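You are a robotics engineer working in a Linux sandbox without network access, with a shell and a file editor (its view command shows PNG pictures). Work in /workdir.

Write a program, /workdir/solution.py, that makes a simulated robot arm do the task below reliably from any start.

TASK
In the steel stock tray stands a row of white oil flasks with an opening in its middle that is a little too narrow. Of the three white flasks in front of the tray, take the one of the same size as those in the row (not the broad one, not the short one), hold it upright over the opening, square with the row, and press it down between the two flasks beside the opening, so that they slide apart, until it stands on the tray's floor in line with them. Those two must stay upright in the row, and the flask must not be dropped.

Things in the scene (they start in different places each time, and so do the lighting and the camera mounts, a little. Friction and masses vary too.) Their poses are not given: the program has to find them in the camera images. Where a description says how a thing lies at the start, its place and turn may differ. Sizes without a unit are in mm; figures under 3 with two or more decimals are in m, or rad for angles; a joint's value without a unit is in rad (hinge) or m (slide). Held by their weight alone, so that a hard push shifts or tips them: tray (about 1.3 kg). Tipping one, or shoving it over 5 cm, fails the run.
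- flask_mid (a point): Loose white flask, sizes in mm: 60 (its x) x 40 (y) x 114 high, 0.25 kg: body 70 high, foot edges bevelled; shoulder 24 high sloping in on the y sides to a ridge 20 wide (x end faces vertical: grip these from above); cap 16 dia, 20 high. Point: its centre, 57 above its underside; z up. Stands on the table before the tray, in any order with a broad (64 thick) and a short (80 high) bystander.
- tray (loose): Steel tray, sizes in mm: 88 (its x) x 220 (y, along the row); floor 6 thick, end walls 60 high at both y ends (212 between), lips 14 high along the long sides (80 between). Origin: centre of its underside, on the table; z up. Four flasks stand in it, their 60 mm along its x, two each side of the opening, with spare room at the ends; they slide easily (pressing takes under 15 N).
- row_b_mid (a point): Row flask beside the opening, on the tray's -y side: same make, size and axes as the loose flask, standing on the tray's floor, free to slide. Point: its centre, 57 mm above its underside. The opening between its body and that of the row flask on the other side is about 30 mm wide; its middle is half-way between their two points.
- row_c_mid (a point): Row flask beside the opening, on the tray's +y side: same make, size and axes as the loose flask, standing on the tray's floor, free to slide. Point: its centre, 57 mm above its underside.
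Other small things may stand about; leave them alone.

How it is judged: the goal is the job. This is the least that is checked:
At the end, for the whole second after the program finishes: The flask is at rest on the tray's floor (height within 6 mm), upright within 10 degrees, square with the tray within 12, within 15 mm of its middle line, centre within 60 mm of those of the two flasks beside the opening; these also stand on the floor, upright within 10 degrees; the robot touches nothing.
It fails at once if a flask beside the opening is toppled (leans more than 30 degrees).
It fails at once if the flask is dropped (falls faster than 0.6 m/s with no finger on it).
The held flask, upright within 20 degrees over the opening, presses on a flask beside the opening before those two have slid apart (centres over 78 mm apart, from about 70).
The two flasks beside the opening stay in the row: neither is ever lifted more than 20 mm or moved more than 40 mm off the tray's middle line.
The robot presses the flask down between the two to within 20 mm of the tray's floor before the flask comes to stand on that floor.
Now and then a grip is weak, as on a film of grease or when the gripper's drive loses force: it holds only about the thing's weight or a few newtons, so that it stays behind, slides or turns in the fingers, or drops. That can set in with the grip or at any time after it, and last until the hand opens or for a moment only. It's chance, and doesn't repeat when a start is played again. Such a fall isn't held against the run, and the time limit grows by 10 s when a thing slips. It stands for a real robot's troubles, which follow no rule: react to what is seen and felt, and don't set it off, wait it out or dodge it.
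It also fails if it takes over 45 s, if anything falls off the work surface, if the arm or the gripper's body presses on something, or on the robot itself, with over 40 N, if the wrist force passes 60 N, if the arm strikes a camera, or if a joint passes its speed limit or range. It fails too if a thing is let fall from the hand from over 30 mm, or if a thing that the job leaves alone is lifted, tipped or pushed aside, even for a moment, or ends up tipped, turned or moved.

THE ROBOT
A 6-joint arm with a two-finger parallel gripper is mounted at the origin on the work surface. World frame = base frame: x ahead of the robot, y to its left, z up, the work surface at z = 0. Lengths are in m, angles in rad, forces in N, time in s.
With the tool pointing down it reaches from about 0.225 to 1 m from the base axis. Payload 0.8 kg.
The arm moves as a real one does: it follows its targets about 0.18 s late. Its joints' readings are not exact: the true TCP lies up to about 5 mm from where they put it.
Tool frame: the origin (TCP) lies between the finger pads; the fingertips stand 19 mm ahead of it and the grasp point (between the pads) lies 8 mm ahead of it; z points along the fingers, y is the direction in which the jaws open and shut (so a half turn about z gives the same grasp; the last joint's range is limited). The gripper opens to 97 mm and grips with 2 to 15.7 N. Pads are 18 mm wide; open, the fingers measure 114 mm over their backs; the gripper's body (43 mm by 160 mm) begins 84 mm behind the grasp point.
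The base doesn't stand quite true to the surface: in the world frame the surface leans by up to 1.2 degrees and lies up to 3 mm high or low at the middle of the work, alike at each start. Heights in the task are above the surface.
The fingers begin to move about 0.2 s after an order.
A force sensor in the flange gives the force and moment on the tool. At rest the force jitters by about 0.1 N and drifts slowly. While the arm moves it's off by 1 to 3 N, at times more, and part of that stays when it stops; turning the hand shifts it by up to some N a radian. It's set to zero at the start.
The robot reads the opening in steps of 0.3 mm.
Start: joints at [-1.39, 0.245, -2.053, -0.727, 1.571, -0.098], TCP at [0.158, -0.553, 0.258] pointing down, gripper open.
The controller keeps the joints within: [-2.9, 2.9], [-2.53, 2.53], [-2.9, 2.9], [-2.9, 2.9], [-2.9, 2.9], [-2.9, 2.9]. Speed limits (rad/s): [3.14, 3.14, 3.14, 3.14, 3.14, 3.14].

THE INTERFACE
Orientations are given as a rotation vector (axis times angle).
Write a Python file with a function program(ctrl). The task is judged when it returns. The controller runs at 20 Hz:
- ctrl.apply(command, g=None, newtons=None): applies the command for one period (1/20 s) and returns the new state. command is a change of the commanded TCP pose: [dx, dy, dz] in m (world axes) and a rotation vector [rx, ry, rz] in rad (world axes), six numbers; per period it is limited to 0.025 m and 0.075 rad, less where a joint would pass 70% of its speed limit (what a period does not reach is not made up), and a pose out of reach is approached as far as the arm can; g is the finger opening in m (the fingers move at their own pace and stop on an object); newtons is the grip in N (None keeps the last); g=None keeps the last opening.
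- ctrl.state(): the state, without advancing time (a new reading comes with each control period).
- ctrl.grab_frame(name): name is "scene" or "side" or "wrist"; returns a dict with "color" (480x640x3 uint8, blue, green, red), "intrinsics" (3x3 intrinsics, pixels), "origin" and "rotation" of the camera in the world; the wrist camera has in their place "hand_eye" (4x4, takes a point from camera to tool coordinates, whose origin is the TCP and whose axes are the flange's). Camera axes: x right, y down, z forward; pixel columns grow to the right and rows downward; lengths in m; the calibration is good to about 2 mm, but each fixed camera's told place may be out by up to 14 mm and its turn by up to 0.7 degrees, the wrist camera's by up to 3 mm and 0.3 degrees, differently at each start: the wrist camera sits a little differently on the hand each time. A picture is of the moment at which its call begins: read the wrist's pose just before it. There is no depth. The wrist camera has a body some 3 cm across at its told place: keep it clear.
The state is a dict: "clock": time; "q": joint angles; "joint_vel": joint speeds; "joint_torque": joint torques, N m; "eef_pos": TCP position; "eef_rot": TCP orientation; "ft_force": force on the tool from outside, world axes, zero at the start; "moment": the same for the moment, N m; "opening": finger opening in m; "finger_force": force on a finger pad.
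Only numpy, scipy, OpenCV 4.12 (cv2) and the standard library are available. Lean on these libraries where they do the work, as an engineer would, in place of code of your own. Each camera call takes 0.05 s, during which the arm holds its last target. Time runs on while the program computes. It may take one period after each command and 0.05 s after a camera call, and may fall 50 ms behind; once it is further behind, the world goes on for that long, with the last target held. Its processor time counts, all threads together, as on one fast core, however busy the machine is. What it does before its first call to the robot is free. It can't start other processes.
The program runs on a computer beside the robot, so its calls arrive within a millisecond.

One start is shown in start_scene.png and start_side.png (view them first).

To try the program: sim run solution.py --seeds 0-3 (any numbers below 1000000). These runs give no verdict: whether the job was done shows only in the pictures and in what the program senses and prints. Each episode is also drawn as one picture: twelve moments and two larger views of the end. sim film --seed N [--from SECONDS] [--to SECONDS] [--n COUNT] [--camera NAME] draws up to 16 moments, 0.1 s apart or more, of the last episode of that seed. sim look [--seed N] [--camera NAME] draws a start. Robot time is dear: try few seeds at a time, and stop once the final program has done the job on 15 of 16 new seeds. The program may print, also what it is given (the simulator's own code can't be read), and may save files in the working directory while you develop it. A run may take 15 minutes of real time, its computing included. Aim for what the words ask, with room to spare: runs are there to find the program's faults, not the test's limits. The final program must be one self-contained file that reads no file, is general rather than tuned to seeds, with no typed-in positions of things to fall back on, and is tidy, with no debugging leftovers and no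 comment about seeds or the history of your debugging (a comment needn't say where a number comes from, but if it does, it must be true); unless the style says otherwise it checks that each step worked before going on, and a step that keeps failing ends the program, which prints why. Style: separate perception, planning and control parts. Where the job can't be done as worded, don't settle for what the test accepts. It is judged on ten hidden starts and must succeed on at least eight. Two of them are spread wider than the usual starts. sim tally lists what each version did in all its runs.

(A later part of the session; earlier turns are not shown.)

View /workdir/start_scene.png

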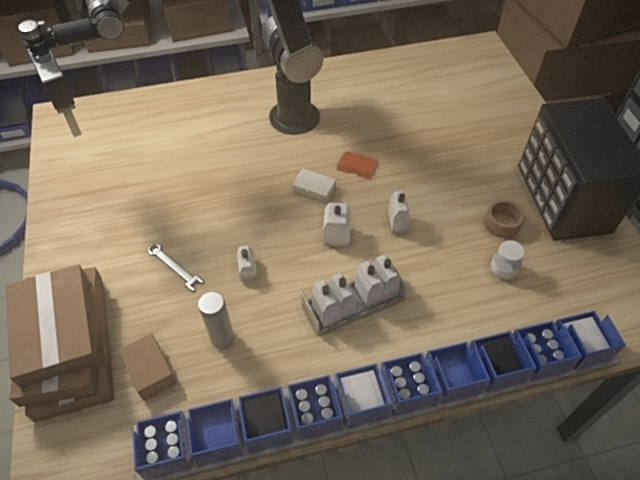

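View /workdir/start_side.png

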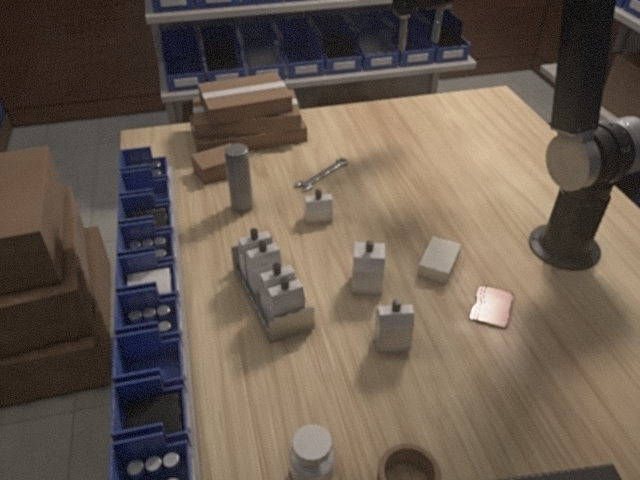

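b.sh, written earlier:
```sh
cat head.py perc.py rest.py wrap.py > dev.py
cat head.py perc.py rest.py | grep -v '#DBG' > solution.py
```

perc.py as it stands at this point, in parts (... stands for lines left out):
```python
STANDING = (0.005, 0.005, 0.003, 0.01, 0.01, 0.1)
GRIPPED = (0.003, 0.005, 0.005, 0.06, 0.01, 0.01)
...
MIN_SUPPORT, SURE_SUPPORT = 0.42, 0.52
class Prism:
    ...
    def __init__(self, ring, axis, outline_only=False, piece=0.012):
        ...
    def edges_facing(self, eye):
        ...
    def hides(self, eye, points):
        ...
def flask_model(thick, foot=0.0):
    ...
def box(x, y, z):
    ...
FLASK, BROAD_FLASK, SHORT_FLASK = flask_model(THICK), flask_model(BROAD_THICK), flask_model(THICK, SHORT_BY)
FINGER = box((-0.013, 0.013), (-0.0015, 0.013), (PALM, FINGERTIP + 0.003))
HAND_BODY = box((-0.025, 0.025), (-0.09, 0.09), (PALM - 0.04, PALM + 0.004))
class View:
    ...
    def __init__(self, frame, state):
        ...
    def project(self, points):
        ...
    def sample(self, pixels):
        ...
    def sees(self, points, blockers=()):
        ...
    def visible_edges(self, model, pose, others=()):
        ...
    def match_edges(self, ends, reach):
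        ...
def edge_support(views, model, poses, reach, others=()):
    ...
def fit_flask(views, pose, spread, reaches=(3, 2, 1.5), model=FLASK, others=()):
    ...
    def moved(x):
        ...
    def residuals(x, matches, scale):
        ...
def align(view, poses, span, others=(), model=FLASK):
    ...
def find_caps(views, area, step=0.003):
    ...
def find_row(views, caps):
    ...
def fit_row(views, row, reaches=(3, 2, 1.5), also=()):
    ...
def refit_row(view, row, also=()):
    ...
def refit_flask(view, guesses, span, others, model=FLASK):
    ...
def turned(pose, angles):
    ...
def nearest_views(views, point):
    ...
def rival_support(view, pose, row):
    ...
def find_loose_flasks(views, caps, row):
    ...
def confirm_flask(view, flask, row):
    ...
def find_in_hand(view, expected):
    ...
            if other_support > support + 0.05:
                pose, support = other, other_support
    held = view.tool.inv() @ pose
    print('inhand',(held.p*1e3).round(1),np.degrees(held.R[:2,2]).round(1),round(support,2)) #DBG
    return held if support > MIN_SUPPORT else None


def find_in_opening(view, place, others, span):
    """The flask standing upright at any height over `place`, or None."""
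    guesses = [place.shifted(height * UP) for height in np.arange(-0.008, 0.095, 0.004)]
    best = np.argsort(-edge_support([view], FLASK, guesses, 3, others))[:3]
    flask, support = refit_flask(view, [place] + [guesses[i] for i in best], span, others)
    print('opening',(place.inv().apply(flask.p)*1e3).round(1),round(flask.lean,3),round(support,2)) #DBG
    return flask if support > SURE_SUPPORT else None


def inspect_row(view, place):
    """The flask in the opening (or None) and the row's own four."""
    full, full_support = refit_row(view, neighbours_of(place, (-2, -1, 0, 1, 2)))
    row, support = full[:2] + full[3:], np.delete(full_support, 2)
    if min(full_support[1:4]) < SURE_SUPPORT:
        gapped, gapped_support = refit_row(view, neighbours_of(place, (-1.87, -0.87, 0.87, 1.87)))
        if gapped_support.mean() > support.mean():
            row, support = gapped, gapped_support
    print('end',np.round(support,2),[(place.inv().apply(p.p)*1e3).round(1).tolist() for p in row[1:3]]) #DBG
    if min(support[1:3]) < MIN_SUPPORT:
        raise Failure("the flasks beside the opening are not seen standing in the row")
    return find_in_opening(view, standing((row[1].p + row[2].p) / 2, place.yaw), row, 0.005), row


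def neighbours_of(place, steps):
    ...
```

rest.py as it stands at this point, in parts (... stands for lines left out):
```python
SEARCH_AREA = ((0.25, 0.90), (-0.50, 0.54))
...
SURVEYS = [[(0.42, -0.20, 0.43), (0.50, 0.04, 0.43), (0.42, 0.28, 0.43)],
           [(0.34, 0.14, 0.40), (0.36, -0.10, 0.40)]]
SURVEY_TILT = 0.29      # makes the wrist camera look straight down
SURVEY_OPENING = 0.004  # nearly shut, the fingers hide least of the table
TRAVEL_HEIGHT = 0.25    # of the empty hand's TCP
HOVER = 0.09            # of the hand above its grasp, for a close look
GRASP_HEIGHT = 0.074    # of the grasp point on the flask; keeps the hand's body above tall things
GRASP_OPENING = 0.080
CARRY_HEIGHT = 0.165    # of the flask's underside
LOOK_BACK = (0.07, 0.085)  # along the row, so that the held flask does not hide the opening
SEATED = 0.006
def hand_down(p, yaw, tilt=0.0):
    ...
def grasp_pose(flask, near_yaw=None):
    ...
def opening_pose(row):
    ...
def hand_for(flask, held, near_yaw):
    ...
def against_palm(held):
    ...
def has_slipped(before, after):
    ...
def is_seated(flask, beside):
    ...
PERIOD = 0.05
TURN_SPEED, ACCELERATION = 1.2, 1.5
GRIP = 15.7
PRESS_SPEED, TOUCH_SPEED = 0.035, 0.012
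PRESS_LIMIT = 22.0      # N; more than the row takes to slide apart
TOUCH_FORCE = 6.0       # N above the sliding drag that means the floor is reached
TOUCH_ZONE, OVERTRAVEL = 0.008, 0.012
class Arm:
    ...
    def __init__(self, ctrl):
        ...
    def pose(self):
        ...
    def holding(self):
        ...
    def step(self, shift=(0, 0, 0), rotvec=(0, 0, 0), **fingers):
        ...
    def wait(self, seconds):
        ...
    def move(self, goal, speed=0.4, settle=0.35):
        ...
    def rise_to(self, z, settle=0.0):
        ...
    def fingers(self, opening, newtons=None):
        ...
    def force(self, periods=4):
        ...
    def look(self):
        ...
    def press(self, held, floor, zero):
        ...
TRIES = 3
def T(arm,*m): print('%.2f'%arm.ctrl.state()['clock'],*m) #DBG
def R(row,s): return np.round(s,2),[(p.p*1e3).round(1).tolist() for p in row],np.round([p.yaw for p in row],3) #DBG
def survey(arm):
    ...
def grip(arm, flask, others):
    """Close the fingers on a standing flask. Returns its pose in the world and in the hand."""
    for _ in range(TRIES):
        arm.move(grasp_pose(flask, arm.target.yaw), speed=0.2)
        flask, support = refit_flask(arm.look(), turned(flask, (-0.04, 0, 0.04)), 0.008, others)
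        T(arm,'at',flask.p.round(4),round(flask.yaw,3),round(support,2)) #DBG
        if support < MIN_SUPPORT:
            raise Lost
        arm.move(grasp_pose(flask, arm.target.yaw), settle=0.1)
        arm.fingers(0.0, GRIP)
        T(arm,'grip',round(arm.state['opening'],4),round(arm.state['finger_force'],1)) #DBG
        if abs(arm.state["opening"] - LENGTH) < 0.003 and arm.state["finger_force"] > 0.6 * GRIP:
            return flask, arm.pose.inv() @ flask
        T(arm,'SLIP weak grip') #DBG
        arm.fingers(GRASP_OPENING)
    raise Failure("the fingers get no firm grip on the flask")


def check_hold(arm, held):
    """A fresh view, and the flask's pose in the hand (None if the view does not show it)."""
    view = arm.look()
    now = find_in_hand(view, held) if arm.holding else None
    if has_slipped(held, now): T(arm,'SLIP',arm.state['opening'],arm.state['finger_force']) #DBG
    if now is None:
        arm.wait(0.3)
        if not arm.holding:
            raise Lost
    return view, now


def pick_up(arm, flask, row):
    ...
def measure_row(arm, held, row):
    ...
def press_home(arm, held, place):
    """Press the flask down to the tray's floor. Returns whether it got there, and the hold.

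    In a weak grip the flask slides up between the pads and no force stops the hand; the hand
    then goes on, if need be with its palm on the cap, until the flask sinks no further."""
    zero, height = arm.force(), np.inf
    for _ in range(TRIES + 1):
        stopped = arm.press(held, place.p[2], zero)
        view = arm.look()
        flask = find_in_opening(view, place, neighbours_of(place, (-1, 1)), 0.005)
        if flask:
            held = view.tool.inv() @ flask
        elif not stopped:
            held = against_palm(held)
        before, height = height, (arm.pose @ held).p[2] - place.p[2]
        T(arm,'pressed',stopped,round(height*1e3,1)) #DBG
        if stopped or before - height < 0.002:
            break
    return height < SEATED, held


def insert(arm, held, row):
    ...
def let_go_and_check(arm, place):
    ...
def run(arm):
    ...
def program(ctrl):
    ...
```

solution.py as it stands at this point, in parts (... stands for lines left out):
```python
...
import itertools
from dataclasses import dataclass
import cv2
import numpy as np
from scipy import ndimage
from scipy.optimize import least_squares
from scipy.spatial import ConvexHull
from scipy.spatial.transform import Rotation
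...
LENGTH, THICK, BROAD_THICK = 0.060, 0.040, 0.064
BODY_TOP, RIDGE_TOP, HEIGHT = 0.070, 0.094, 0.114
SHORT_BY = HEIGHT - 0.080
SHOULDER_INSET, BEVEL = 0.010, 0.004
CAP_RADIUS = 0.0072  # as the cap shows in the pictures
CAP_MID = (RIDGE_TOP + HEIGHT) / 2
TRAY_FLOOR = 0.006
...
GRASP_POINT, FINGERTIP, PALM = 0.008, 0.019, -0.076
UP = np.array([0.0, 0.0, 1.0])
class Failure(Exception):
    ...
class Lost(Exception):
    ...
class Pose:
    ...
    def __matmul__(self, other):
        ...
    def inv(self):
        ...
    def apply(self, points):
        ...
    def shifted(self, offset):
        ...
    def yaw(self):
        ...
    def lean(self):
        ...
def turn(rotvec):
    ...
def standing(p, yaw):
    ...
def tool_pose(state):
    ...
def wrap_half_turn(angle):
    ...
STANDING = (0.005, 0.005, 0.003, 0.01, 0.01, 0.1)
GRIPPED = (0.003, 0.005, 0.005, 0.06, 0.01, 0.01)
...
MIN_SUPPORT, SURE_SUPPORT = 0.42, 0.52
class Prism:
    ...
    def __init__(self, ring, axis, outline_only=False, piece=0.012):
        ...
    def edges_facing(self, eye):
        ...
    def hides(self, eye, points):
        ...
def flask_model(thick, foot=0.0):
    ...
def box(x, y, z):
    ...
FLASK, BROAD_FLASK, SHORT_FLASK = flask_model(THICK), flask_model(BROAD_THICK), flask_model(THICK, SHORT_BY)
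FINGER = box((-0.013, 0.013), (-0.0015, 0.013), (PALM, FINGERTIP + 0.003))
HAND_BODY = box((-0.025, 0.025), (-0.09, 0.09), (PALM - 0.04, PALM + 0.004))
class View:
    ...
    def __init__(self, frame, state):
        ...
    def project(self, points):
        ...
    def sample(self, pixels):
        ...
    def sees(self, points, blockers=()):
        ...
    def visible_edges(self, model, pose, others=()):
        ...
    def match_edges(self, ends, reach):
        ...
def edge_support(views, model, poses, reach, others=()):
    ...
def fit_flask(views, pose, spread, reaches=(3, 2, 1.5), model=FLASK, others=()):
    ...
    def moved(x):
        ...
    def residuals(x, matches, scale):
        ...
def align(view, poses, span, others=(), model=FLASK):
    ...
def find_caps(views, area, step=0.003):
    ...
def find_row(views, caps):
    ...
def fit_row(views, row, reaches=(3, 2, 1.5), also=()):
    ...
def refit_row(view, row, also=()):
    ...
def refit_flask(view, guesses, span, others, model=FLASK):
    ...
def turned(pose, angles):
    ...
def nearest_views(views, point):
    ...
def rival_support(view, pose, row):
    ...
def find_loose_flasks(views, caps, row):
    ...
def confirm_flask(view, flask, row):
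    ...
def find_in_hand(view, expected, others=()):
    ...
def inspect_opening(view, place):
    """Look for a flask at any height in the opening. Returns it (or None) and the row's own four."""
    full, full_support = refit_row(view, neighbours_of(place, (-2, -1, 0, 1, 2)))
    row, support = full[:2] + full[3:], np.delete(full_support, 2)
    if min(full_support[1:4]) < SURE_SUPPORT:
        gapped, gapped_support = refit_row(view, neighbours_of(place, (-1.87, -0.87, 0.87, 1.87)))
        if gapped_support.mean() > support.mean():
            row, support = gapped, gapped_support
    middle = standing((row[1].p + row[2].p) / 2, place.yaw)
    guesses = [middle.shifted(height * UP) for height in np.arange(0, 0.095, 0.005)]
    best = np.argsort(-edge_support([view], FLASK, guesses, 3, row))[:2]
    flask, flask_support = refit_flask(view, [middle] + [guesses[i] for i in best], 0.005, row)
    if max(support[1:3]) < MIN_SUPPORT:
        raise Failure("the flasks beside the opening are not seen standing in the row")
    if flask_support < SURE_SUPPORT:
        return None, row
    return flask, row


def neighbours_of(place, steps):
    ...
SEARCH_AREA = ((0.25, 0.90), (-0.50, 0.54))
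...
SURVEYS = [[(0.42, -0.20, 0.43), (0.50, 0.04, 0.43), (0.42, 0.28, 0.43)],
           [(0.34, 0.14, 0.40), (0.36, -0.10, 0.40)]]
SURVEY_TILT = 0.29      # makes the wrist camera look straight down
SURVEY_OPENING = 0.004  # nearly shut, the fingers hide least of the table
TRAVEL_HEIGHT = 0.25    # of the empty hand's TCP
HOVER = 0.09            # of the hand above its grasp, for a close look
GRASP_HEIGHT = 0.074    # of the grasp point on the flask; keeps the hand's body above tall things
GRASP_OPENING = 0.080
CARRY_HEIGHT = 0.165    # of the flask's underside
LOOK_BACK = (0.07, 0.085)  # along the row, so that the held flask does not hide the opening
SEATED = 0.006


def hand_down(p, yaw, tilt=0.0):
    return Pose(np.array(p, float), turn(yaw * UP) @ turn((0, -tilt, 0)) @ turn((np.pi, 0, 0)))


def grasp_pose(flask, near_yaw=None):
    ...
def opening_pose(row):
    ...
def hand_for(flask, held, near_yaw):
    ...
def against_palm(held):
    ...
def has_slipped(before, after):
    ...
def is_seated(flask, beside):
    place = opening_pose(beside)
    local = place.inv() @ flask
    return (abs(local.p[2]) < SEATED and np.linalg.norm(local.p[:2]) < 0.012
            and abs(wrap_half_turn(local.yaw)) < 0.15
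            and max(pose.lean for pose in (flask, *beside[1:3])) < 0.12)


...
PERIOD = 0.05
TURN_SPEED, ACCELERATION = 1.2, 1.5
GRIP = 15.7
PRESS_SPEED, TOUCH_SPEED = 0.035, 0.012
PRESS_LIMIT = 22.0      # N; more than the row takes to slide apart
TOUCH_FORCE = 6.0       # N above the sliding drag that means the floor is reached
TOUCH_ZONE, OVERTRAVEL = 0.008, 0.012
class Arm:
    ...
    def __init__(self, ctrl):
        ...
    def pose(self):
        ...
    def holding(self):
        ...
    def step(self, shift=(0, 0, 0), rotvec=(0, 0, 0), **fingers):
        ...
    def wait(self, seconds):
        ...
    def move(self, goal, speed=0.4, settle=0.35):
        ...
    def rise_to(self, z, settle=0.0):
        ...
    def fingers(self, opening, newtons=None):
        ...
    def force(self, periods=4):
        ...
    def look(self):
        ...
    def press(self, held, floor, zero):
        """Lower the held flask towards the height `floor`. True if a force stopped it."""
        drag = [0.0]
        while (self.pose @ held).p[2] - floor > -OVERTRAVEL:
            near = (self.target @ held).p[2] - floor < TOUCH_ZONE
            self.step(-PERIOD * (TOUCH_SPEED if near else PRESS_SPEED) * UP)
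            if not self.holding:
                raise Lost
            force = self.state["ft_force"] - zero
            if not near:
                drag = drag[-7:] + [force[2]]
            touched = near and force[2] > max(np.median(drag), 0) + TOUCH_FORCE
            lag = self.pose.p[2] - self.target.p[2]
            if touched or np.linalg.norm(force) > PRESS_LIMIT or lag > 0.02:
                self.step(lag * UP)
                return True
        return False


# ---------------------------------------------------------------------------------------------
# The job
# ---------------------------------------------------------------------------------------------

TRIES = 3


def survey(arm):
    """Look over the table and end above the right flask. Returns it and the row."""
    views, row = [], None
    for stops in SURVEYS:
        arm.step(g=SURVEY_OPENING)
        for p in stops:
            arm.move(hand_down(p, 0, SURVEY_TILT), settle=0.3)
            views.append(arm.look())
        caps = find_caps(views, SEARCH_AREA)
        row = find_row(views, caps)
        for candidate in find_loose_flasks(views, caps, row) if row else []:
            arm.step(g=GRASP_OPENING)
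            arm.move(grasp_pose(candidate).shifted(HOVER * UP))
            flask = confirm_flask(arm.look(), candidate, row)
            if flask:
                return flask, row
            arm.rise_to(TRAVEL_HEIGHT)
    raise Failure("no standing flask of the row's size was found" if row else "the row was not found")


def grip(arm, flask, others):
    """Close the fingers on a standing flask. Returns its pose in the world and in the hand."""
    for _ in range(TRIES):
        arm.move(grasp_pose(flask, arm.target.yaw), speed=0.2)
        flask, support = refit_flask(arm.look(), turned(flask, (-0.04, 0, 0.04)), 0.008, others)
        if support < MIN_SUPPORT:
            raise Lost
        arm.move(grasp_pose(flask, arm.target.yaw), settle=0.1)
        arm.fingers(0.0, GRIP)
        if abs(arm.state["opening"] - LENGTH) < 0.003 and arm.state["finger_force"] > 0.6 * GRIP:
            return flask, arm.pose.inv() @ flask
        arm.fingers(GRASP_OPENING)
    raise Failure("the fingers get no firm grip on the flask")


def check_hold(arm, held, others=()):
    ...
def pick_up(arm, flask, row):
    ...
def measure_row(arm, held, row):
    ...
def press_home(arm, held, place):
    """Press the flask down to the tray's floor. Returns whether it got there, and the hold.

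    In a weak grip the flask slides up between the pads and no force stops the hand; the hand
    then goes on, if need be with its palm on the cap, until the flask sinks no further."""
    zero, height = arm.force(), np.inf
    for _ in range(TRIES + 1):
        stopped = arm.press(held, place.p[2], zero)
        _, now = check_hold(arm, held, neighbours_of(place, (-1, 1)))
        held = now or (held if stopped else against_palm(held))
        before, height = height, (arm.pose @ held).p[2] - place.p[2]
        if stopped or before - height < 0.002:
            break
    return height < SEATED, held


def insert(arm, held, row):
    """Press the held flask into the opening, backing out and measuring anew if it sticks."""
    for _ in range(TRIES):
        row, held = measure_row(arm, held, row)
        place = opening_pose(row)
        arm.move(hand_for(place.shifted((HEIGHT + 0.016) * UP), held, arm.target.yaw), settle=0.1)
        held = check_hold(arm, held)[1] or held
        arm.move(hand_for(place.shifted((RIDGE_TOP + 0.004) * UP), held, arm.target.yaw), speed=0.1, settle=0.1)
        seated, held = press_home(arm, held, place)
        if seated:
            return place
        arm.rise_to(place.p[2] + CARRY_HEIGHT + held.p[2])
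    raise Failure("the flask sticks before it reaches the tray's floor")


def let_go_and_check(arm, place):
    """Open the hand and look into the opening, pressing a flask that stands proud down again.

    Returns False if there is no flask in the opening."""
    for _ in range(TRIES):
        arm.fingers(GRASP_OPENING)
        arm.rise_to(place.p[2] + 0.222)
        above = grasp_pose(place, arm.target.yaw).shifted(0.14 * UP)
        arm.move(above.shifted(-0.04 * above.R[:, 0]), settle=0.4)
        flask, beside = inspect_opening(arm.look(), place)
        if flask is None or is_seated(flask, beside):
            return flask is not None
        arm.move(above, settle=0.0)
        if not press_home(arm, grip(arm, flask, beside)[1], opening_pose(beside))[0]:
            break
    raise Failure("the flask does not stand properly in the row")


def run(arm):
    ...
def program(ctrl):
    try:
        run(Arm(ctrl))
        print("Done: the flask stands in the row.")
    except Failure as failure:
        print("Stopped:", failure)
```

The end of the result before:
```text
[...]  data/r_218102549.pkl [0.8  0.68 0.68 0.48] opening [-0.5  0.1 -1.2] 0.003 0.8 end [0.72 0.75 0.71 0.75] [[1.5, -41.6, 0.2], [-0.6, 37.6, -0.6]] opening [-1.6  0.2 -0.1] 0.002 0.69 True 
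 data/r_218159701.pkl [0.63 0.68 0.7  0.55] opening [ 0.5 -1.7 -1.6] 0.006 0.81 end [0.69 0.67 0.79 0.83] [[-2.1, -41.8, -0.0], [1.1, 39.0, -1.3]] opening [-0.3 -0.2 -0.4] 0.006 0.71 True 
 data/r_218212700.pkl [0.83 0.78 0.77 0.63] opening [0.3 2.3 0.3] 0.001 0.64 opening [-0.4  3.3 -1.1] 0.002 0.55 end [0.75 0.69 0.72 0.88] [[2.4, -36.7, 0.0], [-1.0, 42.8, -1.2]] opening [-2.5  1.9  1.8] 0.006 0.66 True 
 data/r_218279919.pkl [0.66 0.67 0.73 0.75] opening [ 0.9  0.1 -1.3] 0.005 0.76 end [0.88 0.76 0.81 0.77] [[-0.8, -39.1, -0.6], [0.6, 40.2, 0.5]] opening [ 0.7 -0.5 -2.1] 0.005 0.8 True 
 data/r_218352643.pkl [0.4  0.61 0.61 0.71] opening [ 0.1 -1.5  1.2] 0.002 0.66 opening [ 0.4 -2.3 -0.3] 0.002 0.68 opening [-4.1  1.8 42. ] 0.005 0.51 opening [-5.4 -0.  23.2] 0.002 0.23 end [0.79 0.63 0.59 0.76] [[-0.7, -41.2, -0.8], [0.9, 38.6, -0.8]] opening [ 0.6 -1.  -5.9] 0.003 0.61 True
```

```bash
cd /workdir; python3 - <<'E'
s=open('perc.py').read()
s=s.replace('''def find_in_opening(view, place, others, span):
    """The flask standing upright at any height over `place`, or None."""
    guesses = [place.shifted(height * UP) for height in np.arange(-0.008, 0.095, 0.004)]
''','''def find_in_opening(view, place, others):
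    """The flask standing upright at any height between `place` and the palm, or None."""
    room = np.clip(view.tool.p[2] - PALM - HEIGHT - place.p[2] + 0.005, 0, RIDGE_TOP)
    guesses = [place.shifted(height * UP) for height in np.arange(-0.008, room, 0.004)]
''').replace("for i in best], span, others)\n    print('opening'","for i in best], 0.005, others)\n    print('opening'").replace("row, 0.005), row","row), row")
s=s.replace('''    full, full_support = refit_row''','''    full, full_support = refit_row''')
open('perc.py','w').write(s)
s=open('rest.py').read()
s=s.replace("neighbours_of(place, (-1, 1)), 0.005)","neighbours_of(place, (-1, 1)))")
s=s.replace("abs(local.p[2]) < SEATED","local.p[2] < SEATED")
s=s.replace("SEATED = 0.006","SEATED = 0.006          # measured height over the tray's floor up to which a flask stands on it")
s=s.replace("        T(arm,'SLIP weak grip') #DBG\n","        print(\"The grip is not firm; gripping anew.\")\n")
s=s.replace("    if has_slipped(held, now): T(arm,'SLIP',arm.state['opening'],arm.state['finger_force']) #DBG\n","")
s=s.replace('''            raise Lost
    return view, now
''','''            raise Lost
    elif has_slipped(held, now):
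        print(f"The flask slid {1000 * (now.p[2] - held.p[2]):.0f} mm in the fingers"
              f" and leans {np.degrees(now.lean):.0f} degrees.")
    return view, now
''')
s=s.replace('''        if height < SEATED or''','''        if height < SEATED or''')
s=s.replace('''            break
    return height < SEATED, held''','''            break
        print("The flask slides up in the fingers; pressing on.")
    return height < SEATED, held''')
s=s.replace('''    """Press the held flask into the opening, backing out and measuring anew if it sticks."""''','''    """Press the held flask into the opening, backing out if it sticks. Returns where it stands."""''')
s=s.replace('''        arm.rise_to(place.p[2] + CARRY_HEIGHT + held.p[2])''','''        print("The flask sticks; backing out to measure anew.")
        arm.rise_to(place.p[2] + CARRY_HEIGHT + held.p[2])''')
s=s.replace('''        arm.rise_to(place.p[2] + 0.222)
        above = grasp_pose(place, arm.target.yaw).shifted(0.14 * UP)
''','''        above = grasp_pose(place, arm.target.yaw).shifted(0.14 * UP)
        arm.rise_to(above.p[2])
''')
s=s.replace('''        arm.move(above, settle=0.0)
''','''        print("The flask does not seem to stand right; pressing it again.")
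        arm.move(above, settle=0.0)
''')
s=s.replace('''        print("Stopped:", failure)
''','''        print("Stopped:", failure)
    except Lost:
        print("Stopped: the flask was lost while it was being pressed again")
''')
s=s.replace("TRIES = 3\n\n","TRIES = 3\n\n\n").replace("3) #DBG\n\ndef survey","3) #DBG\ndef survey")
open('rest.py','w').write(s)
E
sh b.sh; cat solution.py; awk 'length>110' solution.py; python3 -m pyflakes solution.py
```

```text
"""Press the matching loose flask into the opening in the tray's row of flasks.

Perception finds the dark caps in several wrist-camera views and fits a flask model to the image
edges. Planning turns the fitted poses into hand poses. Control moves the arm, watching the
wrist force and the flask in the fingers. `program` runs the steps and checks each of them.
"""
import itertools
from dataclasses import dataclass

import cv2
import numpy as np
from scipy import ndimage
from scipy.optimize import least_squares
from scipy.spatial import ConvexHull
from scipy.spatial.transform import Rotation

# Flask and tray, in m.
LENGTH, THICK, BROAD_THICK = 0.060, 0.040, 0.064
BODY_TOP, RIDGE_TOP, HEIGHT = 0.070, 0.094, 0.114
SHORT_BY = HEIGHT - 0.080
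SHOULDER_INSET, BEVEL = 0.010, 0.004
CAP_RADIUS = 0.0072  # as the cap shows in the pictures
CAP_MID = (RIDGE_TOP + HEIGHT) / 2
TRAY_FLOOR = 0.006

# Hand, in m along the tool's z from the TCP.
GRASP_POINT, FINGERTIP, PALM = 0.008, 0.019, -0.076

UP = np.array([0.0, 0.0, 1.0])


class Failure(Exception):
    """A step that cannot be completed; the message says why."""


class Lost(Exception):
    """The flask is no longer between the fingers."""


@dataclass
class Pose:
    """A rigid transform. A flask's pose has its origin in the middle of its underside."""
    p: np.ndarray
    R: np.ndarray

    def __matmul__(self, other):
        return Pose(self.p + self.R @ other.p, self.R @ other.R)

    def inv(self):
        return Pose(-self.R.T @ self.p, self.R.T)

    def apply(self, points):
        return np.asarray(points) @ self.R.T + self.p

    def shifted(self, offset):
        return Pose(self.p + offset, self.R)

    @property
    def yaw(self):
        return np.arctan2(self.R[1, 0], self.R[0, 0])

    @property
    def lean(self):
        return np.arccos(min(1.0, abs(self.R[2, 2])))


def turn(rotvec):
    return Rotation.from_rotvec(rotvec).as_matrix()


def standing(p, yaw):
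    return Pose(np.array(p, float), turn(yaw * UP))


def tool_pose(state):
    return Pose(np.array(state["eef_pos"]), turn(state["eef_rot"]))


def wrap_half_turn(angle):
    return (angle + np.pi / 2) % np.pi - np.pi / 2


# ---------------------------------------------------------------------------------------------
# Perception
# ---------------------------------------------------------------------------------------------
# How far a guessed flask pose may be out: along and about the flask's x, y and z.
STANDING = (0.005, 0.005, 0.003, 0.01, 0.01, 0.1)
GRIPPED = (0.003, 0.005, 0.005, 0.06, 0.01, 0.01)
# Edge support below which a fit is rejected, and above which no other is looked for.
MIN_SUPPORT, SURE_SUPPORT = 0.42, 0.52


class Prism:
    """A convex polygon drawn out along an axis, with its edges cut into short segments."""

    def __init__(self, ring, axis, outline_only=False, piece=0.012):
        ring, axis = np.array(ring, float), np.array(axis, float)
        self.outline_only = outline_only
        self.planes = np.unique(ConvexHull(np.vstack([ring, ring + axis])).equations.round(7), axis=0)
        edges = []
        for a, b in zip(ring, np.roll(ring, -1, axis=0)):
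            edges += [(a, b), (a + axis, b + axis), (a, a + axis)]
        ends, faces = [], []
        for a, b in edges:
            adjoining = np.argsort(np.abs(self.planes @ np.append((a + b) / 2, 1)))[:2]
            cuts = np.linspace(a, b, max(1, round(np.linalg.norm(b - a) / piece)) + 1)
            ends += list(zip(cuts[:-1], cuts[1:]))
            faces += [adjoining] * (len(cuts) - 1)
        self.ends, self.faces = np.array(ends), np.array(faces)

    def edges_facing(self, eye):
        front = (self.planes @ np.append(eye, 1) > 0)[self.faces].sum(axis=1)
        return self.ends[front == 1 if self.outline_only else front > 0]

    def hides(self, eye, points):
        """Which of the points lie behind the prism, seen from the eye (all in its frame)."""
        at_eye = self.planes @ np.append(eye, 1)
        rate = (points - eye) @ self.planes[:, :3].T
        crossing = -at_eye / np.where(rate == 0, 1e-12, rate)
        enter = np.where(rate < 0, crossing, 0).max(axis=1)
        leave = np.where(rate >= 0, crossing, 0.99).min(axis=1)
        return enter < np.minimum(leave, 0.99)


def flask_model(thick, foot=0.0):
    """Body and cap. A shorter flask is modelled with its foot raised, so that its top is alike."""
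    half = [(thick / 2 - BEVEL, foot), (thick / 2, foot + BEVEL), (thick / 2, BODY_TOP),
            (thick / 2 - SHOULDER_INSET, RIDGE_TOP)]
    section = half + [(-y, z) for y, z in reversed(half)]
    rim = [(CAP_RADIUS * np.cos(a), CAP_RADIUS * np.sin(a), RIDGE_TOP)
           for a in np.linspace(0, 2 * np.pi, 12, endpoint=False)]
    return [Prism([(-LENGTH / 2, y, z) for y, z in section], (LENGTH, 0, 0)),
            Prism(rim, (0, 0, HEIGHT - RIDGE_TOP), outline_only=True)]


def box(x, y, z):
    corners = [(x[0], y[0]), (x[1], y[0]), (x[1], y[1]), (x[0], y[1])]
    return Prism([(a, b, z[0]) for a, b in corners], (0, 0, z[1] - z[0]), piece=1.0)


FLASK, BROAD_FLASK, SHORT_FLASK = flask_model(THICK), flask_model(BROAD_THICK), flask_model(THICK, SHORT_BY)
FINGER = box((-0.013, 0.013), (-0.0015, 0.013), (PALM, FINGERTIP + 0.003))
HAND_BODY = box((-0.025, 0.025), (-0.09, 0.09), (PALM - 0.04, PALM + 0.004))


class View:
    """A wrist-camera picture with the pose from which it was taken."""

    def __init__(self, frame, state):
        self.color, self.K = frame["color"], np.array(frame["intrinsics"])
        self.tool = tool_pose(state)
        hand_eye = np.array(frame["hand_eye"])
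        self.camera = self.tool @ Pose(hand_eye[:3, 3], hand_eye[:3, :3])
        lab = cv2.cvtColor(self.color, cv2.COLOR_BGR2Lab).astype(np.float32)
        self.lab = cv2.GaussianBlur(lab, (0, 0), 0.7) * np.float32([1, 2.5, 2.5])
        self.hand = [(HAND_BODY, self.tool)] + [
            (FINGER, self.tool @ standing((0, 0, 0), side) @ standing((0, state["opening"] / 2, 0), 0))
            for side in (0, np.pi)]

    def project(self, points):
        rays = (points - self.camera.p) @ self.camera.R @ self.K.T
        return rays[..., :2] / rays[..., 2:]

    def sample(self, pixels):
        grid = pixels.reshape(len(pixels), -1, 2).astype(np.float32)
        values = cv2.remap(self.lab, grid, None, cv2.INTER_LINEAR, borderMode=cv2.BORDER_REPLICATE)
        return values.reshape(*pixels.shape[:-1], 3)

    def sees(self, points, blockers=()):
        """Which points are in the picture and behind neither the hand nor a (prism, pose)."""
        pixels = self.project(points)
        seen = np.all((pixels > 5) & (pixels < np.array(self.color.shape[1::-1]) - 5), axis=1)
        for prism, pose in [*self.hand, *blockers]:
            local = pose.inv()
            seen &= ~prism.hides(local.apply(self.camera.p), local.apply(points))
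        return seen

    def visible_edges(self, model, pose, others=()):
        """The model's edge segments, in its own frame, that this view would show."""
        eye = pose.inv().apply(self.camera.p)
        ends = np.vstack([part.edges_facing(eye) for part in model])
        blockers = [(part, pose) for part in model] + [(part, o) for o in others for part in FLASK]
        return ends[self.sees(pose.apply(ends.mean(axis=1)), blockers)]

    def match_edges(self, ends, reach):
        """For each world segment, the image edge along it within `reach` pixels.

        Returns a pixel on that edge, its normal, and its strength between 0 and 1."""
        a, b = self.project(ends[:, 0]), self.project(ends[:, 1])
        along = b - a
        normal = along[:, ::-1] * (1, -1) / (np.linalg.norm(along, axis=1, keepdims=True) + 1e-9)
        offsets = np.arange(-reach - 1, reach + 1.01, 0.5)
        spots = a[:, None] + along[:, None] * np.linspace(0.1, 0.9, 5)[:, None]
        profile = self.sample(spots[:, :, None] + normal[:, None, None] * offsets[:, None]).mean(axis=1)
        slope = np.linalg.norm(profile[:, 2:] - profile[:, :-2], axis=2)
        left, middle, right = slope[:, :-2], slope[:, 1:-1], slope[:, 2:]
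        offsets = offsets[2:-2]
        peaks = np.where((middle >= left) & (middle >= right), middle, 0)
        best = np.arange(len(ends)), np.argmax(peaks * np.exp(-0.5 * (offsets / reach) ** 2), axis=1)
        strength = peaks[best] ** 2 / (peaks[best] ** 2 + 36)
        curvature = np.maximum((2 * middle - left - right)[best], 1e-6)
        shift = offsets[best[1]] + 0.25 * np.clip((right - left)[best] / curvature, -1, 1)
        return (a + b) / 2 + normal * shift[:, None], normal, strength


def edge_support(views, model, poses, reach, others=()):
    """For each pose, the mean strength of the image edges found along the model's edges."""
    total, count = np.zeros(len(poses)), np.zeros(len(poses))
    for view in views:
        ends = [pose.apply(view.visible_edges(model, pose, others)) for pose in poses]
        owner = np.repeat(np.arange(len(poses)), [len(e) for e in ends])
        if len(owner):
            total += np.bincount(owner, view.match_edges(np.vstack(ends), reach)[2], len(poses))
            count += np.bincount(owner, minlength=len(poses))
    return total / np.maximum(count, 20)


def fit_flask(views, pose, spread, reaches=(3, 2, 1.5), model=FLASK, others=()):
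    """Fit a flask's pose to the image edges. Returns the pose and its edge support."""
    spread = np.array(spread, float)
    pivot = np.array([0, 0, BODY_TOP])

    def moved(x):
        R = turn(x[3:] * spread[3:])
        return pose @ Pose(x[:3] * spread[:3] + pivot - R @ pivot, R)

    def residuals(x, matches, scale):
        trial, terms = moved(x), [x]
        for view, middle, pixel, normal, strength in matches:
            miss = ((view.project(trial.apply(middle)) - pixel) * normal).sum(axis=1)
            terms.append(strength * scale * np.arcsinh(miss / scale))
        return np.concatenate(terms)

    x = np.zeros(6)
    for reach in reaches:
        current, matches = moved(x), []
        for view in views:
            ends = view.visible_edges(model, current, others)
            if len(ends):
                matches.append((view, ends.mean(axis=1), *view.match_edges(current.apply(ends), reach)))
        x = least_squares(residuals, x, args=(matches, reach / 3), max_nfev=6).x
    return moved(x), edge_support(views, model, [moved(x)], 1, others)[0]


def align(view, poses, span, others=(), model=FLASK):
    """Shift a group of flasks as one, by up to `span` along their x and y, onto the picture.

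    The edges place them finely; their dark caps keep them from settling on a neighbour's edges."""
    ends = np.vstack([pose.apply(view.visible_edges(model, pose, [*poses[:i], *poses[i + 1:], *others]))
                      for i, pose in enumerate(poses)])
    if not len(ends):
        return poses
    spots = CAP_RADIUS * 0.6 * np.array([(1, 0, 0), (-1, 0, 0), (0, 1, 0), (0, -1, 0)]) + CAP_MID * UP
    caps = np.vstack([pose.apply(spots) for pose in poses])
    caps = caps[view.sees(caps, [(part, pose) for pose in others for part in FLASK])]
    shift = np.zeros(3)
    for axis in (0, 1, 0):
        trials = shift + np.arange(-span, span + 1e-6, 0.001)[:, None] * poses[0].R[:, axis]
        strength = view.match_edges((ends + trials[:, None, None]).reshape(-1, 2, 3), 1.5)[2]
        score = strength.reshape(len(trials), -1).mean(axis=1)
        if len(caps):
            light = view.sample(view.project(caps + trials[:, None]))[..., 0].mean(axis=1)
            score -= 0.5 * light / light.max()
        shift = trials[score.argmax()]
    return [pose.shifted(shift) for pose in poses]


def find_caps(views, area, step=0.003):
    """Sweep level planes through the views for points that look like a dark cap in all of them.

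    Returns the points, strongest first."""
    xs, ys = (np.arange(low, high, step) for low, high in area)
    zs = np.arange(0.052, 0.135, 0.006)
    total, count = np.zeros((2, len(zs), len(ys), len(xs)), np.float32)
    for view in views:
        radius = view.K[0, 0] * CAP_RADIUS / (view.camera.p[2] - CAP_MID)
        light = view.lab[..., 0] / np.median(view.lab[::8, ::8, 0])
        disk = cv2.getStructuringElement(cv2.MORPH_ELLIPSE, (int(1.7 * radius) * 2 + 1,) * 2)
        smooth = cv2.GaussianBlur(light, (0, 0), 0.5 * radius)
        dark = cv2.morphologyEx(smooth, cv2.MORPH_BLACKHAT, disk)
        dark = np.sqrt(dark * np.maximum(cv2.GaussianBlur(light, (0, 0), 1.5 * radius) - smooth, 0))
        clear = np.ones_like(dark)
        for prism, pose in view.hand:
            outline = view.project(pose.apply(prism.ends.reshape(-1, 3)))
            cv2.fillConvexPoly(clear, cv2.convexHull(np.int32(outline)), 0)
        layers = np.dstack([dark * clear, clear])
        for k, z in enumerate(zs):
            plane = np.column_stack([(step, 0, 0), (0, step, 0), (xs[0], ys[0], z) - view.camera.p])
            warped = cv2.warpPerspective(layers, view.K @ view.camera.R.T @ plane, (len(xs), len(ys)),
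                                         flags=cv2.INTER_LINEAR | cv2.WARP_INVERSE_MAP)
            total[k] += np.sqrt(warped[..., 0])
            count[k] += warped[..., 1]
    score = (total / (count + 0.3)) ** 2 * (count > 1.9)
    k, j, i = np.nonzero((score == ndimage.maximum_filter(score, (9, 9, 9))) & (score > 0.08))
    order = np.argsort(-score[k, j, i])[:30]
    return np.column_stack([xs[i], ys[j], zs[k]])[order]


def find_row(views, caps):
    """The four row flasks in order, all turned the same way, from the pattern of their caps."""
    tall = caps[np.abs(caps[:, 2] - CAP_MID - TRAY_FLOOR) < 0.022]
    for b, c in itertools.combinations(tall, 2):
        gap = np.linalg.norm((c - b)[:2])
        if not 0.058 < gap < 0.095:
            continue
        along = (c - b) / gap
        misses = [np.linalg.norm((tall - outer)[:, :2], axis=1)
                  for outer in (b - 0.043 * along, c + 0.043 * along)]
        if max(miss.min() for miss in misses) > 0.016:
            continue
        a, d = (tall[miss.argmin()] for miss in misses)
        yaw = np.arctan2(d[1] - a[1], d[0] - a[0]) - np.pi / 2
        level = np.mean([a[2], b[2], c[2], d[2]]) - CAP_MID
        guess = [standing((*cap[:2], level), yaw) for cap in (a, b, c, d)]
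        row, _ = fit_row(views, guess)
        _, support = fit_row(nearest_views(views, b)[:1], row, reaches=(2,))
        if np.mean(support) > MIN_SUPPORT:
            return row
    return None


def fit_row(views, row, reaches=(3, 2, 1.5), also=()):
    """Fit each flask of the row, starting them all from the same height."""
    level = np.median([pose.p[2] for pose in row])
    row = [standing((*pose.p[:2], level), pose.yaw) for pose in row]
    fits = [fit_flask(views, pose, STANDING, reaches, others=[*row[:i], *row[i + 1:], *also])
            for i, pose in enumerate(row)]
    return [pose for pose, _ in fits], np.array([support for _, support in fits])


def refit_row(view, row, also=()):
    """The row as a close view shows it, with each flask's edge support."""
< truncated lines 333-402 >
...             pose, support = other, other_support
    held = view.tool.inv() @ pose
    return held if support > MIN_SUPPORT else None


def find_in_opening(view, place, others):
    """The flask standing upright at any height between `place` and the palm, or None."""
    room = np.clip(view.tool.p[2] - PALM - HEIGHT - place.p[2] + 0.005, 0, RIDGE_TOP)
    guesses = [place.shifted(height * UP) for height in np.arange(-0.008, room, 0.004)]
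    best = np.argsort(-edge_support([view], FLASK, guesses, 3, others))[:3]
    flask, support = refit_flask(view, [place] + [guesses[i] for i in best], 0.005, others)
    return flask if support > SURE_SUPPORT else None


def inspect_row(view, place):
    """The flask in the opening (or None) and the row's own four."""
    full, full_support = refit_row(view, neighbours_of(place, (-2, -1, 0, 1, 2)))
    row, support = full[:2] + full[3:], np.delete(full_support, 2)
    if min(full_support[1:4]) < SURE_SUPPORT:
        gapped, gapped_support = refit_row(view, neighbours_of(place, (-1.87, -0.87, 0.87, 1.87)))
        if gapped_support.mean() > support.mean():
            row, support = gapped, gapped_support
    if min(support[1:3]) < MIN_SUPPORT:
        raise Failure("the flasks beside the opening are not seen standing in the row")
    return find_in_opening(view, standing((row[1].p + row[2].p) / 2, place.yaw), row), row


def neighbours_of(place, steps):
    """Flasks standing side by side in the row, counted from `place`."""
    return [place.shifted(step * (THICK + 0.0005) * place.R[:, 1]) for step in steps]


# ---------------------------------------------------------------------------------------------
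# Planning
# ---------------------------------------------------------------------------------------------

SEARCH_AREA = ((0.25, 0.90), (-0.50, 0.54))
# Hand positions from which the table is viewed; the second group is used if the first fails.
SURVEYS = [[(0.42, -0.20, 0.43), (0.50, 0.04, 0.43), (0.42, 0.28, 0.43)],
           [(0.34, 0.14, 0.40), (0.36, -0.10, 0.40)]]
SURVEY_TILT = 0.29      # makes the wrist camera look straight down
SURVEY_OPENING = 0.004  # nearly shut, the fingers hide least of the table
TRAVEL_HEIGHT = 0.25    # of the empty hand's TCP
HOVER = 0.09            # of the hand above its grasp, for a close look
GRASP_HEIGHT = 0.074    # of the grasp point on the flask; keeps the hand's body above tall things
GRASP_OPENING = 0.080
CARRY_HEIGHT = 0.165    # of the flask's underside
LOOK_BACK = (0.07, 0.085)  # along the row, so that the held flask does not hide the opening
SEATED = 0.006          # measured height over the tray's floor up to which a flask stands on it


def hand_down(p, yaw, tilt=0.0):
    return Pose(np.array(p, float), turn(yaw * UP) @ turn((0, -tilt, 0)) @ turn((np.pi, 0, 0)))


def grasp_pose(flask, near_yaw=None):
    """Hand over the flask with its pads on the end faces; by default turned away from the base."""
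    if near_yaw is None:
        near_yaw = np.arctan2(flask.p[1], flask.p[0])
    yaw = near_yaw + wrap_half_turn(flask.yaw + np.pi / 2 - near_yaw)
    return hand_down(flask.apply((0, 0, GRASP_HEIGHT + GRASP_POINT)), yaw)


def opening_pose(row):
    """Where the flask is to stand: half-way between the inner two, square with them."""
    yaw = row[1].yaw + wrap_half_turn(row[2].yaw - row[1].yaw) / 2
    return standing((row[1].p + row[2].p) / 2, yaw)


def hand_for(flask, held, near_yaw):
    """The hand pose that puts the held flask at `flask`, whichever way round is nearer."""
    options = [flask @ standing((0, 0, 0), flip) @ held.inv() for flip in (0, np.pi)]
    return min(options, key=lambda pose: abs(pose.yaw - near_yaw))


def against_palm(held):
    """The held flask after sliding up between the pads as far as it can."""
    return held.shifted((PALM + HEIGHT - held.p[2]) * UP)


def has_slipped(before, after):
    return after is None or abs(after.p[2] - before.p[2]) > 0.005 or after.lean > 0.1


def is_seated(flask, beside):
    place = opening_pose(beside)
    local = place.inv() @ flask
    return (local.p[2] < SEATED and np.linalg.norm(local.p[:2]) < 0.012
            and abs(wrap_half_turn(local.yaw)) < 0.15
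            and max(pose.lean for pose in (flask, *beside[1:3])) < 0.12)


# ---------------------------------------------------------------------------------------------
# Control
# ---------------------------------------------------------------------------------------------

PERIOD = 0.05
TURN_SPEED, ACCELERATION = 1.2, 1.5
GRIP = 15.7
PRESS_SPEED, TOUCH_SPEED = 0.035, 0.012
PRESS_LIMIT = 22.0      # N; more than the row takes to slide apart
TOUCH_FORCE = 6.0       # N above the sliding drag that means the floor is reached
TOUCH_ZONE, OVERTRAVEL = 0.008, 0.012


class Arm:
    """Smooth straight moves, finger orders and guarded pressing."""

    def __init__(self, ctrl):
        self.ctrl = ctrl
        self.state = ctrl.state()
        self.target = tool_pose(self.state)

    @property
    def pose(self):
        return tool_pose(self.state)

    @property
    def holding(self):
        """While the fingers are ordered shut: whether the flask still keeps them apart."""
        return self.state["opening"] > LENGTH - 0.004

    def step(self, shift=(0, 0, 0), rotvec=(0, 0, 0), **fingers):
        self.state = self.ctrl.apply(np.concatenate([shift, rotvec]), **fingers)
        self.target = Pose(self.target.p + shift, turn(rotvec) @ self.target.R)

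    def wait(self, seconds):
        for _ in range(round(seconds / PERIOD)):
            self.step()

    def move(self, goal, speed=0.4, settle=0.35):
        shift = goal.p - self.target.p
        rotvec = Rotation.from_matrix(goal.R @ self.target.R.T).as_rotvec()
        distance = np.linalg.norm(shift)
        seconds = max(1.5 * distance / speed, 1.5 * np.linalg.norm(rotvec) / TURN_SPEED,
                      np.sqrt(6 * distance / ACCELERATION))
        u = np.linspace(0, 1, int(seconds / PERIOD) + 2)
        for share in np.diff(u * u * (3 - 2 * u)):
            self.step(shift * share, rotvec * share)
        self.wait(settle)

    def rise_to(self, z, settle=0.0):
        self.move(self.target.shifted(max(z - self.target.p[2], 0) * UP), speed=0.25, settle=settle)

    def fingers(self, opening, newtons=None):
        """Order an opening and wait until the fingers have stopped."""
        self.step(g=opening, newtons=newtons)
        self.wait(0.3)
        for _ in range(25):
            before = self.state["opening"]
            self.wait(0.1)
            if abs(self.state["opening"] - before) < 0.0004:
                break

    def force(self, periods=4):
        readings = []
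        for _ in range(periods):
            self.step()
            readings.append(self.state["ft_force"])
        return np.mean(readings, axis=0)

    def look(self):
        self.state = self.ctrl.state()
        return View(self.ctrl.grab_frame("wrist"), self.state)

    def press(self, held, floor, zero):
        """Lower the held flask towards the height `floor`. True if a force stopped it."""
        drag = [0.0]
        while (self.pose @ held).p[2] - floor > -OVERTRAVEL:
            near = (self.target @ held).p[2] - floor < TOUCH_ZONE
            self.step(-PERIOD * (TOUCH_SPEED if near else PRESS_SPEED) * UP)
            if not self.holding:
                raise Lost
            force = self.state["ft_force"] - zero
            if not near:
                drag = drag[-7:] + [force[2]]
            touched = near and force[2] > max(np.median(drag), 0) + TOUCH_FORCE
            lag = self.pose.p[2] - self.target.p[2]
            if touched or np.linalg.norm(force) > PRESS_LIMIT or lag > 0.02:
                self.step(lag * UP)
                return True
        return False


# ---------------------------------------------------------------------------------------------
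# The job
# ---------------------------------------------------------------------------------------------

TRIES = 3


def survey(arm):
    """Look over the table and end above the right flask. Returns it and the row."""
    views, row = [], None
    for stops in SURVEYS:
        arm.step(g=SURVEY_OPENING)
        for p in stops:
            arm.move(hand_down(p, 0, SURVEY_TILT), settle=0.3)
            views.append(arm.look())
        caps = find_caps(views, SEARCH_AREA)
        row = find_row(views, caps)
        for candidate in find_loose_flasks(views, caps, row) if row else []:
            arm.step(g=GRASP_OPENING)
            arm.move(grasp_pose(candidate).shifted(HOVER * UP))
            flask = confirm_flask(arm.look(), candidate, row)
            if flask:
                return flask, row
            arm.rise_to(TRAVEL_HEIGHT)
    raise Failure("no standing flask of the row's size was found" if row else "the row was not found")


def grip(arm, flask, others):
    """Close the fingers on a standing flask. Returns its pose in the world and in the hand."""
    for _ in range(TRIES):
        arm.move(grasp_pose(flask, arm.target.yaw), speed=0.2)
        flask, support = refit_flask(arm.look(), turned(flask, (-0.04, 0, 0.04)), 0.008, others)
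        if support < MIN_SUPPORT:
            raise Lost
        arm.move(grasp_pose(flask, arm.target.yaw), settle=0.1)
        arm.fingers(0.0, GRIP)
        if abs(arm.state["opening"] - LENGTH) < 0.003 and arm.state["finger_force"] > 0.6 * GRIP:
            return flask, arm.pose.inv() @ flask
        print("The grip is not firm; gripping anew.")
        arm.fingers(GRASP_OPENING)
    raise Failure("the fingers get no firm grip on the flask")


def check_hold(arm, held):
    """A fresh view, and the flask's pose in the hand (None if the view does not show it)."""
    view = arm.look()
    now = find_in_hand(view, held) if arm.holding else None
    if now is None:
        arm.wait(0.3)
        if not arm.holding:
            raise Lost
    elif has_slipped(held, now):
        print(f"The flask slid {1000 * (now.p[2] - held.p[2]):.0f} mm in the fingers"
              f" and leans {np.degrees(now.lean):.0f} degrees.")
    return view, now


def pick_up(arm, flask, row):
    """Lift the flask to carrying height, setting it down and gripping anew if it slips."""
    for _ in range(TRIES):
        flask, held = grip(arm, flask, row)
        start = arm.target.p[2]
        for height, settle in ((0.015, 0.2), (CARRY_HEIGHT, 0.0)):
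            arm.rise_to(start + height, settle)
            _, now = check_hold(arm, held)
            slipped, held = has_slipped(held, now), now or held
            if slipped:
                break
        else:
            return held
        arm.move(hand_for(flask.shifted(0.003 * UP), held, arm.target.yaw), speed=0.25, settle=0.1)
        arm.press(held, flask.p[2] + OVERTRAVEL / 2, arm.force())
        arm.fingers(GRASP_OPENING)
    raise Failure("the flask keeps slipping in the fingers")


def measure_row(arm, held, row):
    """Carry the flask to the row and view the opening past it. Returns the row and the hold."""
    for back in LOOK_BACK:
        hand = hand_for(opening_pose(row).shifted(CARRY_HEIGHT * UP), held, arm.target.yaw)
        arm.move(hand.shifted(-back * hand.R[:, 0]), speed=0.3, settle=0.45)
        view, now = check_hold(arm, held)
        held = now or held
        seen, support = refit_row(view, row, [view.tool @ held])
        if min(support[1:3]) > MIN_SUPPORT:
            return seen, held
    raise Failure("the flasks beside the opening were not recognised from above")


def press_home(arm, held, place):
    """Press the flask down to the tray's floor. Returns whether it got there, and the hold.

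    In a weak grip the flask slides up between the pads and no force stops the hand; the hand
    then goes on, if need be with its palm on the cap, until the flask sinks no further."""
    zero, height = arm.force(), np.inf
    for _ in range(TRIES + 1):
        stopped = arm.press(held, place.p[2], zero)
        view = arm.look()
        flask = find_in_opening(view, place, neighbours_of(place, (-1, 1)))
        if flask:
            held = view.tool.inv() @ flask
        elif not stopped:
            held = against_palm(held)
        before, height = height, (arm.pose @ held).p[2] - place.p[2]
        if stopped or before - height < 0.002:
            break
        print("The flask slides up in the fingers; pressing on.")
    return height < SEATED, held


def insert(arm, held, row):
    """Press the held flask into the opening, backing out if it sticks. Returns where it stands."""
    for _ in range(TRIES):
        row, held = measure_row(arm, held, row)
        place = opening_pose(row)
        arm.move(hand_for(place.shifted((HEIGHT + 0.016) * UP), held, arm.target.yaw), settle=0.1)
        held = check_hold(arm, held)[1] or held
        arm.move(hand_for(place.shifted((RIDGE_TOP + 0.004) * UP), held, arm.target.yaw), speed=0.1, settle=0.1)
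        seated, held = press_home(arm, held, place)
        if seated:
            return place
        print("The flask sticks; backing out to measure anew.")
        arm.rise_to(place.p[2] + CARRY_HEIGHT + held.p[2])
    raise Failure("the flask sticks before it reaches the tray's floor")


def let_go_and_check(arm, place):
    """Open the hand and look into the opening, pressing a flask that stands proud down again.

    Returns False if there is no flask in the opening."""
    for _ in range(TRIES):
        arm.fingers(GRASP_OPENING)
        above = grasp_pose(place, arm.target.yaw).shifted(0.14 * UP)
        arm.rise_to(above.p[2])
        arm.move(above.shifted(-0.04 * above.R[:, 0]), settle=0.4)
        flask, beside = inspect_row(arm.look(), place)
        if flask is None or is_seated(flask, beside):
            return flask is not None
        print("The flask does not seem to stand right; pressing it again.")
        arm.move(above, settle=0.0)
        if not press_home(arm, grip(arm, flask, beside)[1], opening_pose(beside))[0]:
            break
    raise Failure("the flask does not stand properly in the row")


def run(arm):
    for _ in range(TRIES):
        flask, row = survey(arm)
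        place = opening_pose(row)
        try:
            place = insert(arm, pick_up(arm, flask, row), row)
        except Lost:
            print("The flask slipped out of the fingers; looking for it.")
        if np.linalg.norm((arm.pose.p - place.p)[:2]) < 0.04 and let_go_and_check(arm, place):
            return
        arm.fingers(GRASP_OPENING)
        arm.rise_to(TRAVEL_HEIGHT)
    raise Failure("the flask was lost again and again")


def program(ctrl):
    try:
        run(Arm(ctrl))
        print("Done: the flask stands in the row.")
    except Failure as failure:
        print("Stopped:", failure)
    except Lost:
        print("Stopped: the flask was lost while it was being pressed again")
        arm.move(hand_for(place.shifted((RIDGE_TOP + 0.004) * UP), held, arm.target.yaw), speed=0.1, settle=0.1)
```

```bash
cd /workdir; python3 - <<'E'
s=open('rest.py').read()
s=s.replace('''        arm.move(hand_for(place.shifted((RIDGE_TOP + 0.004) * UP), held, arm.target.yaw), speed=0.1, settle=0.1)
''','''        mouth = place.shifted((RIDGE_TOP + 0.004) * UP)
        arm.move(hand_for(mouth, held, arm.target.yaw), speed=0.1, settle=0.1)
''').replace("def run(arm):\n",'def run(arm):\n    """Do the job, starting again from a fresh survey if the flask is lost on the way."""\n')
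open('rest.py','w').write(s)
s=open('perc.py').read()
s=s.replace("-----\n# How far","-----\n\n# How far")
open('perc.py','w').write(s)
E
sh b.sh; grep -n -i -e dbg -e seed solution.py; sim run solution.py --seeds 1000-1007; sim run solution.py --seeds 1008-1015
```

```text
seed 1000: ran (23.62 s, 1.62 s of it while the program computed)
  peaks (forces smoothed over 0.04 s; joint_speed as a share of its limit): {'wrist_N': 11.79, 'joint_speed': 0.37}
  printed:
    Done: the flask stands in the row.
seed 1001: ran (23.05 s, 1.25 s of it while the program computed)
  peaks (forces smoothed over 0.04 s; joint_speed as a share of its limit): {'wrist_N': 9.59, 'joint_speed': 0.46}
  printed:
    Done: the flask stands in the row.
seed 1002: ran (23.67 s, 1.82 s of it while the program computed)
  peaks (forces smoothed over 0.04 s; joint_speed as a share of its limit): {'wrist_N': 8.7, 'joint_speed': 0.44}
  printed:
    Done: the flask stands in the row.
seed 1003: ran (23.23 s, 1.43 s of it while the program computed)
  peaks (forces smoothed over 0.04 s; joint_speed as a share of its limit): {'wrist_N': 9.35, 'joint_speed': 0.27}
  printed:
    Done: the flask stands in the row.
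seed 1004: ran (21.97 s, 1.07 s of it while the program computed)
  peaks (forces smoothed over 0.04 s; joint_speed as a share of its limit): {'wrist_N': 9.16, 'joint_speed': 0.29}
  printed:
    Done: the flask stands in the row.
seed 1005: ran (24.6 s, 2.4 s of it while the program computed)
  peaks (forces smoothed over 0.04 s; joint_speed as a share of its limit): {'wrist_N': 9.15, 'joint_speed': 0.27}
  printed:
    Done: the flask stands in the row.
seed 1006: ran (23.98 s, 1.83 s of it while the program computed)
  peaks (forces smoothed over 0.04 s; joint_speed as a share of its limit): {'wrist_N': 9.63, 'joint_speed': 0.5}
  printed:
    Done: the flask stands in the row.
seed 1007: ran (24.64 s, 2.49 s of it while the program computed)
  peaks (forces smoothed over 0.04 s; joint_speed as a share of its limit): {'wrist_N': 9.71, 'joint_speed': 0.27}
  printed:
    Done: the flask stands in the row.
seed 1000 drawn, picture: /workdir/pics/film_45_1000.png
seed 1001 drawn, picture: /workdir/pics/film_45_1001.png
seed 1002 drawn, picture: /workdir/pics/film_45_1002.png
seed 1003 drawn, picture: /workdir/pics/film_45_1003.png
seed 1004 drawn, picture: /workdir/pics/film_45_1004.png
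seed 1005 drawn, picture: /workdir/pics/film_45_1005.png
seed 1006 drawn, picture: /workdir/pics/film_45_1006.png
seed 1007 drawn, picture: /workdir/pics/film_45_1007.png
8 run
seed 1008: ran (22.09 s, 1.39 s of it while the program computed)
  peaks (forces smoothed over 0.04 s; joint_speed as a share of its limit): {'wrist_N': 10.53, 'joint_speed': 0.57}
  printed:
    Done: the flask stands in the row.
seed 1009: ran (22.87 s, 1.18 s of it while the program computed)
  peaks (forces smoothed over 0.04 s; joint_speed as a share of its limit): {'wrist_N': 10.48, 'joint_speed': 0.38}
  printed:
    Done: the flask stands in the row.
seed 1010: ran (23.2 s, 1.45 s of it while the program computed)
  peaks (forces smoothed over 0.04 s; joint_speed as a share of its limit): {'wrist_N': 9.82, 'joint_speed': 0.51}
  printed:
    Done: the flask stands in the row.
seed 1011: ran (22.46 s, 1.21 s of it while the program computed)
  peaks (forces smoothed over 0.04 s; joint_speed as a share of its limit): {'wrist_N': 9.02, 'joint_speed': 0.51}
  printed:
    Done: the flask stands in the row.
seed 1012: ran (24.65 s, 1.35 s of it while the program computed)
  peaks (forces smoothed over 0.04 s; joint_speed as a share of its limit): {'wrist_N': 11.63, 'joint_speed': 0.4}
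  printed:
    Done: the flask stands in the row.
seed 1013: ran (26.58 s, 1.68 s of it while the program computed)
  peaks (forces smoothed over 0.04 s; joint_speed as a share of its limit): {'wrist_N': 7.98, 'joint_speed': 0.46}
  printed:
    The flask slid 13 mm in the fingers and leans 1 degrees.
    Done: the flask stands in the row.
seed 1014: ran (21.95 s, 1.25 s of it while the program computed)
  peaks (forces smoothed over 0.04 s; joint_speed as a share of its limit): {'wrist_N': 10.12, 'joint_speed': 0.51}
  printed:
    Done: the flask stands in the row.
seed 1015: ran (22.37 s, 1.27 s of it while the program computed)
  peaks (forces smoothed over 0.04 s; joint_speed as a share of its limit): {'wrist_N': 9.04, 'joint_speed': 0.5}
  printed:
    Done: the flask stands in the row.
seed 1008 drawn, picture: /workdir/pics/film_53_1008.png
seed 1009 drawn, picture: /workdir/pics/film_53_1009.png
seed 1010 drawn, picture: /workdir/pics/film_53_1010.png
seed 1011 drawn, picture: /workdir/pics/film_53_1011.png
seed 1012 drawn, picture: /workdir/pics/film_53_1012.png
seed 1013 drawn, picture: /workdir/pics/film_53_1013.png
seed 1014 drawn, picture: /workdir/pics/film_53_1014.png
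seed 1015 drawn, picture: /workdir/pics/film_53_1015.png
8 run
```

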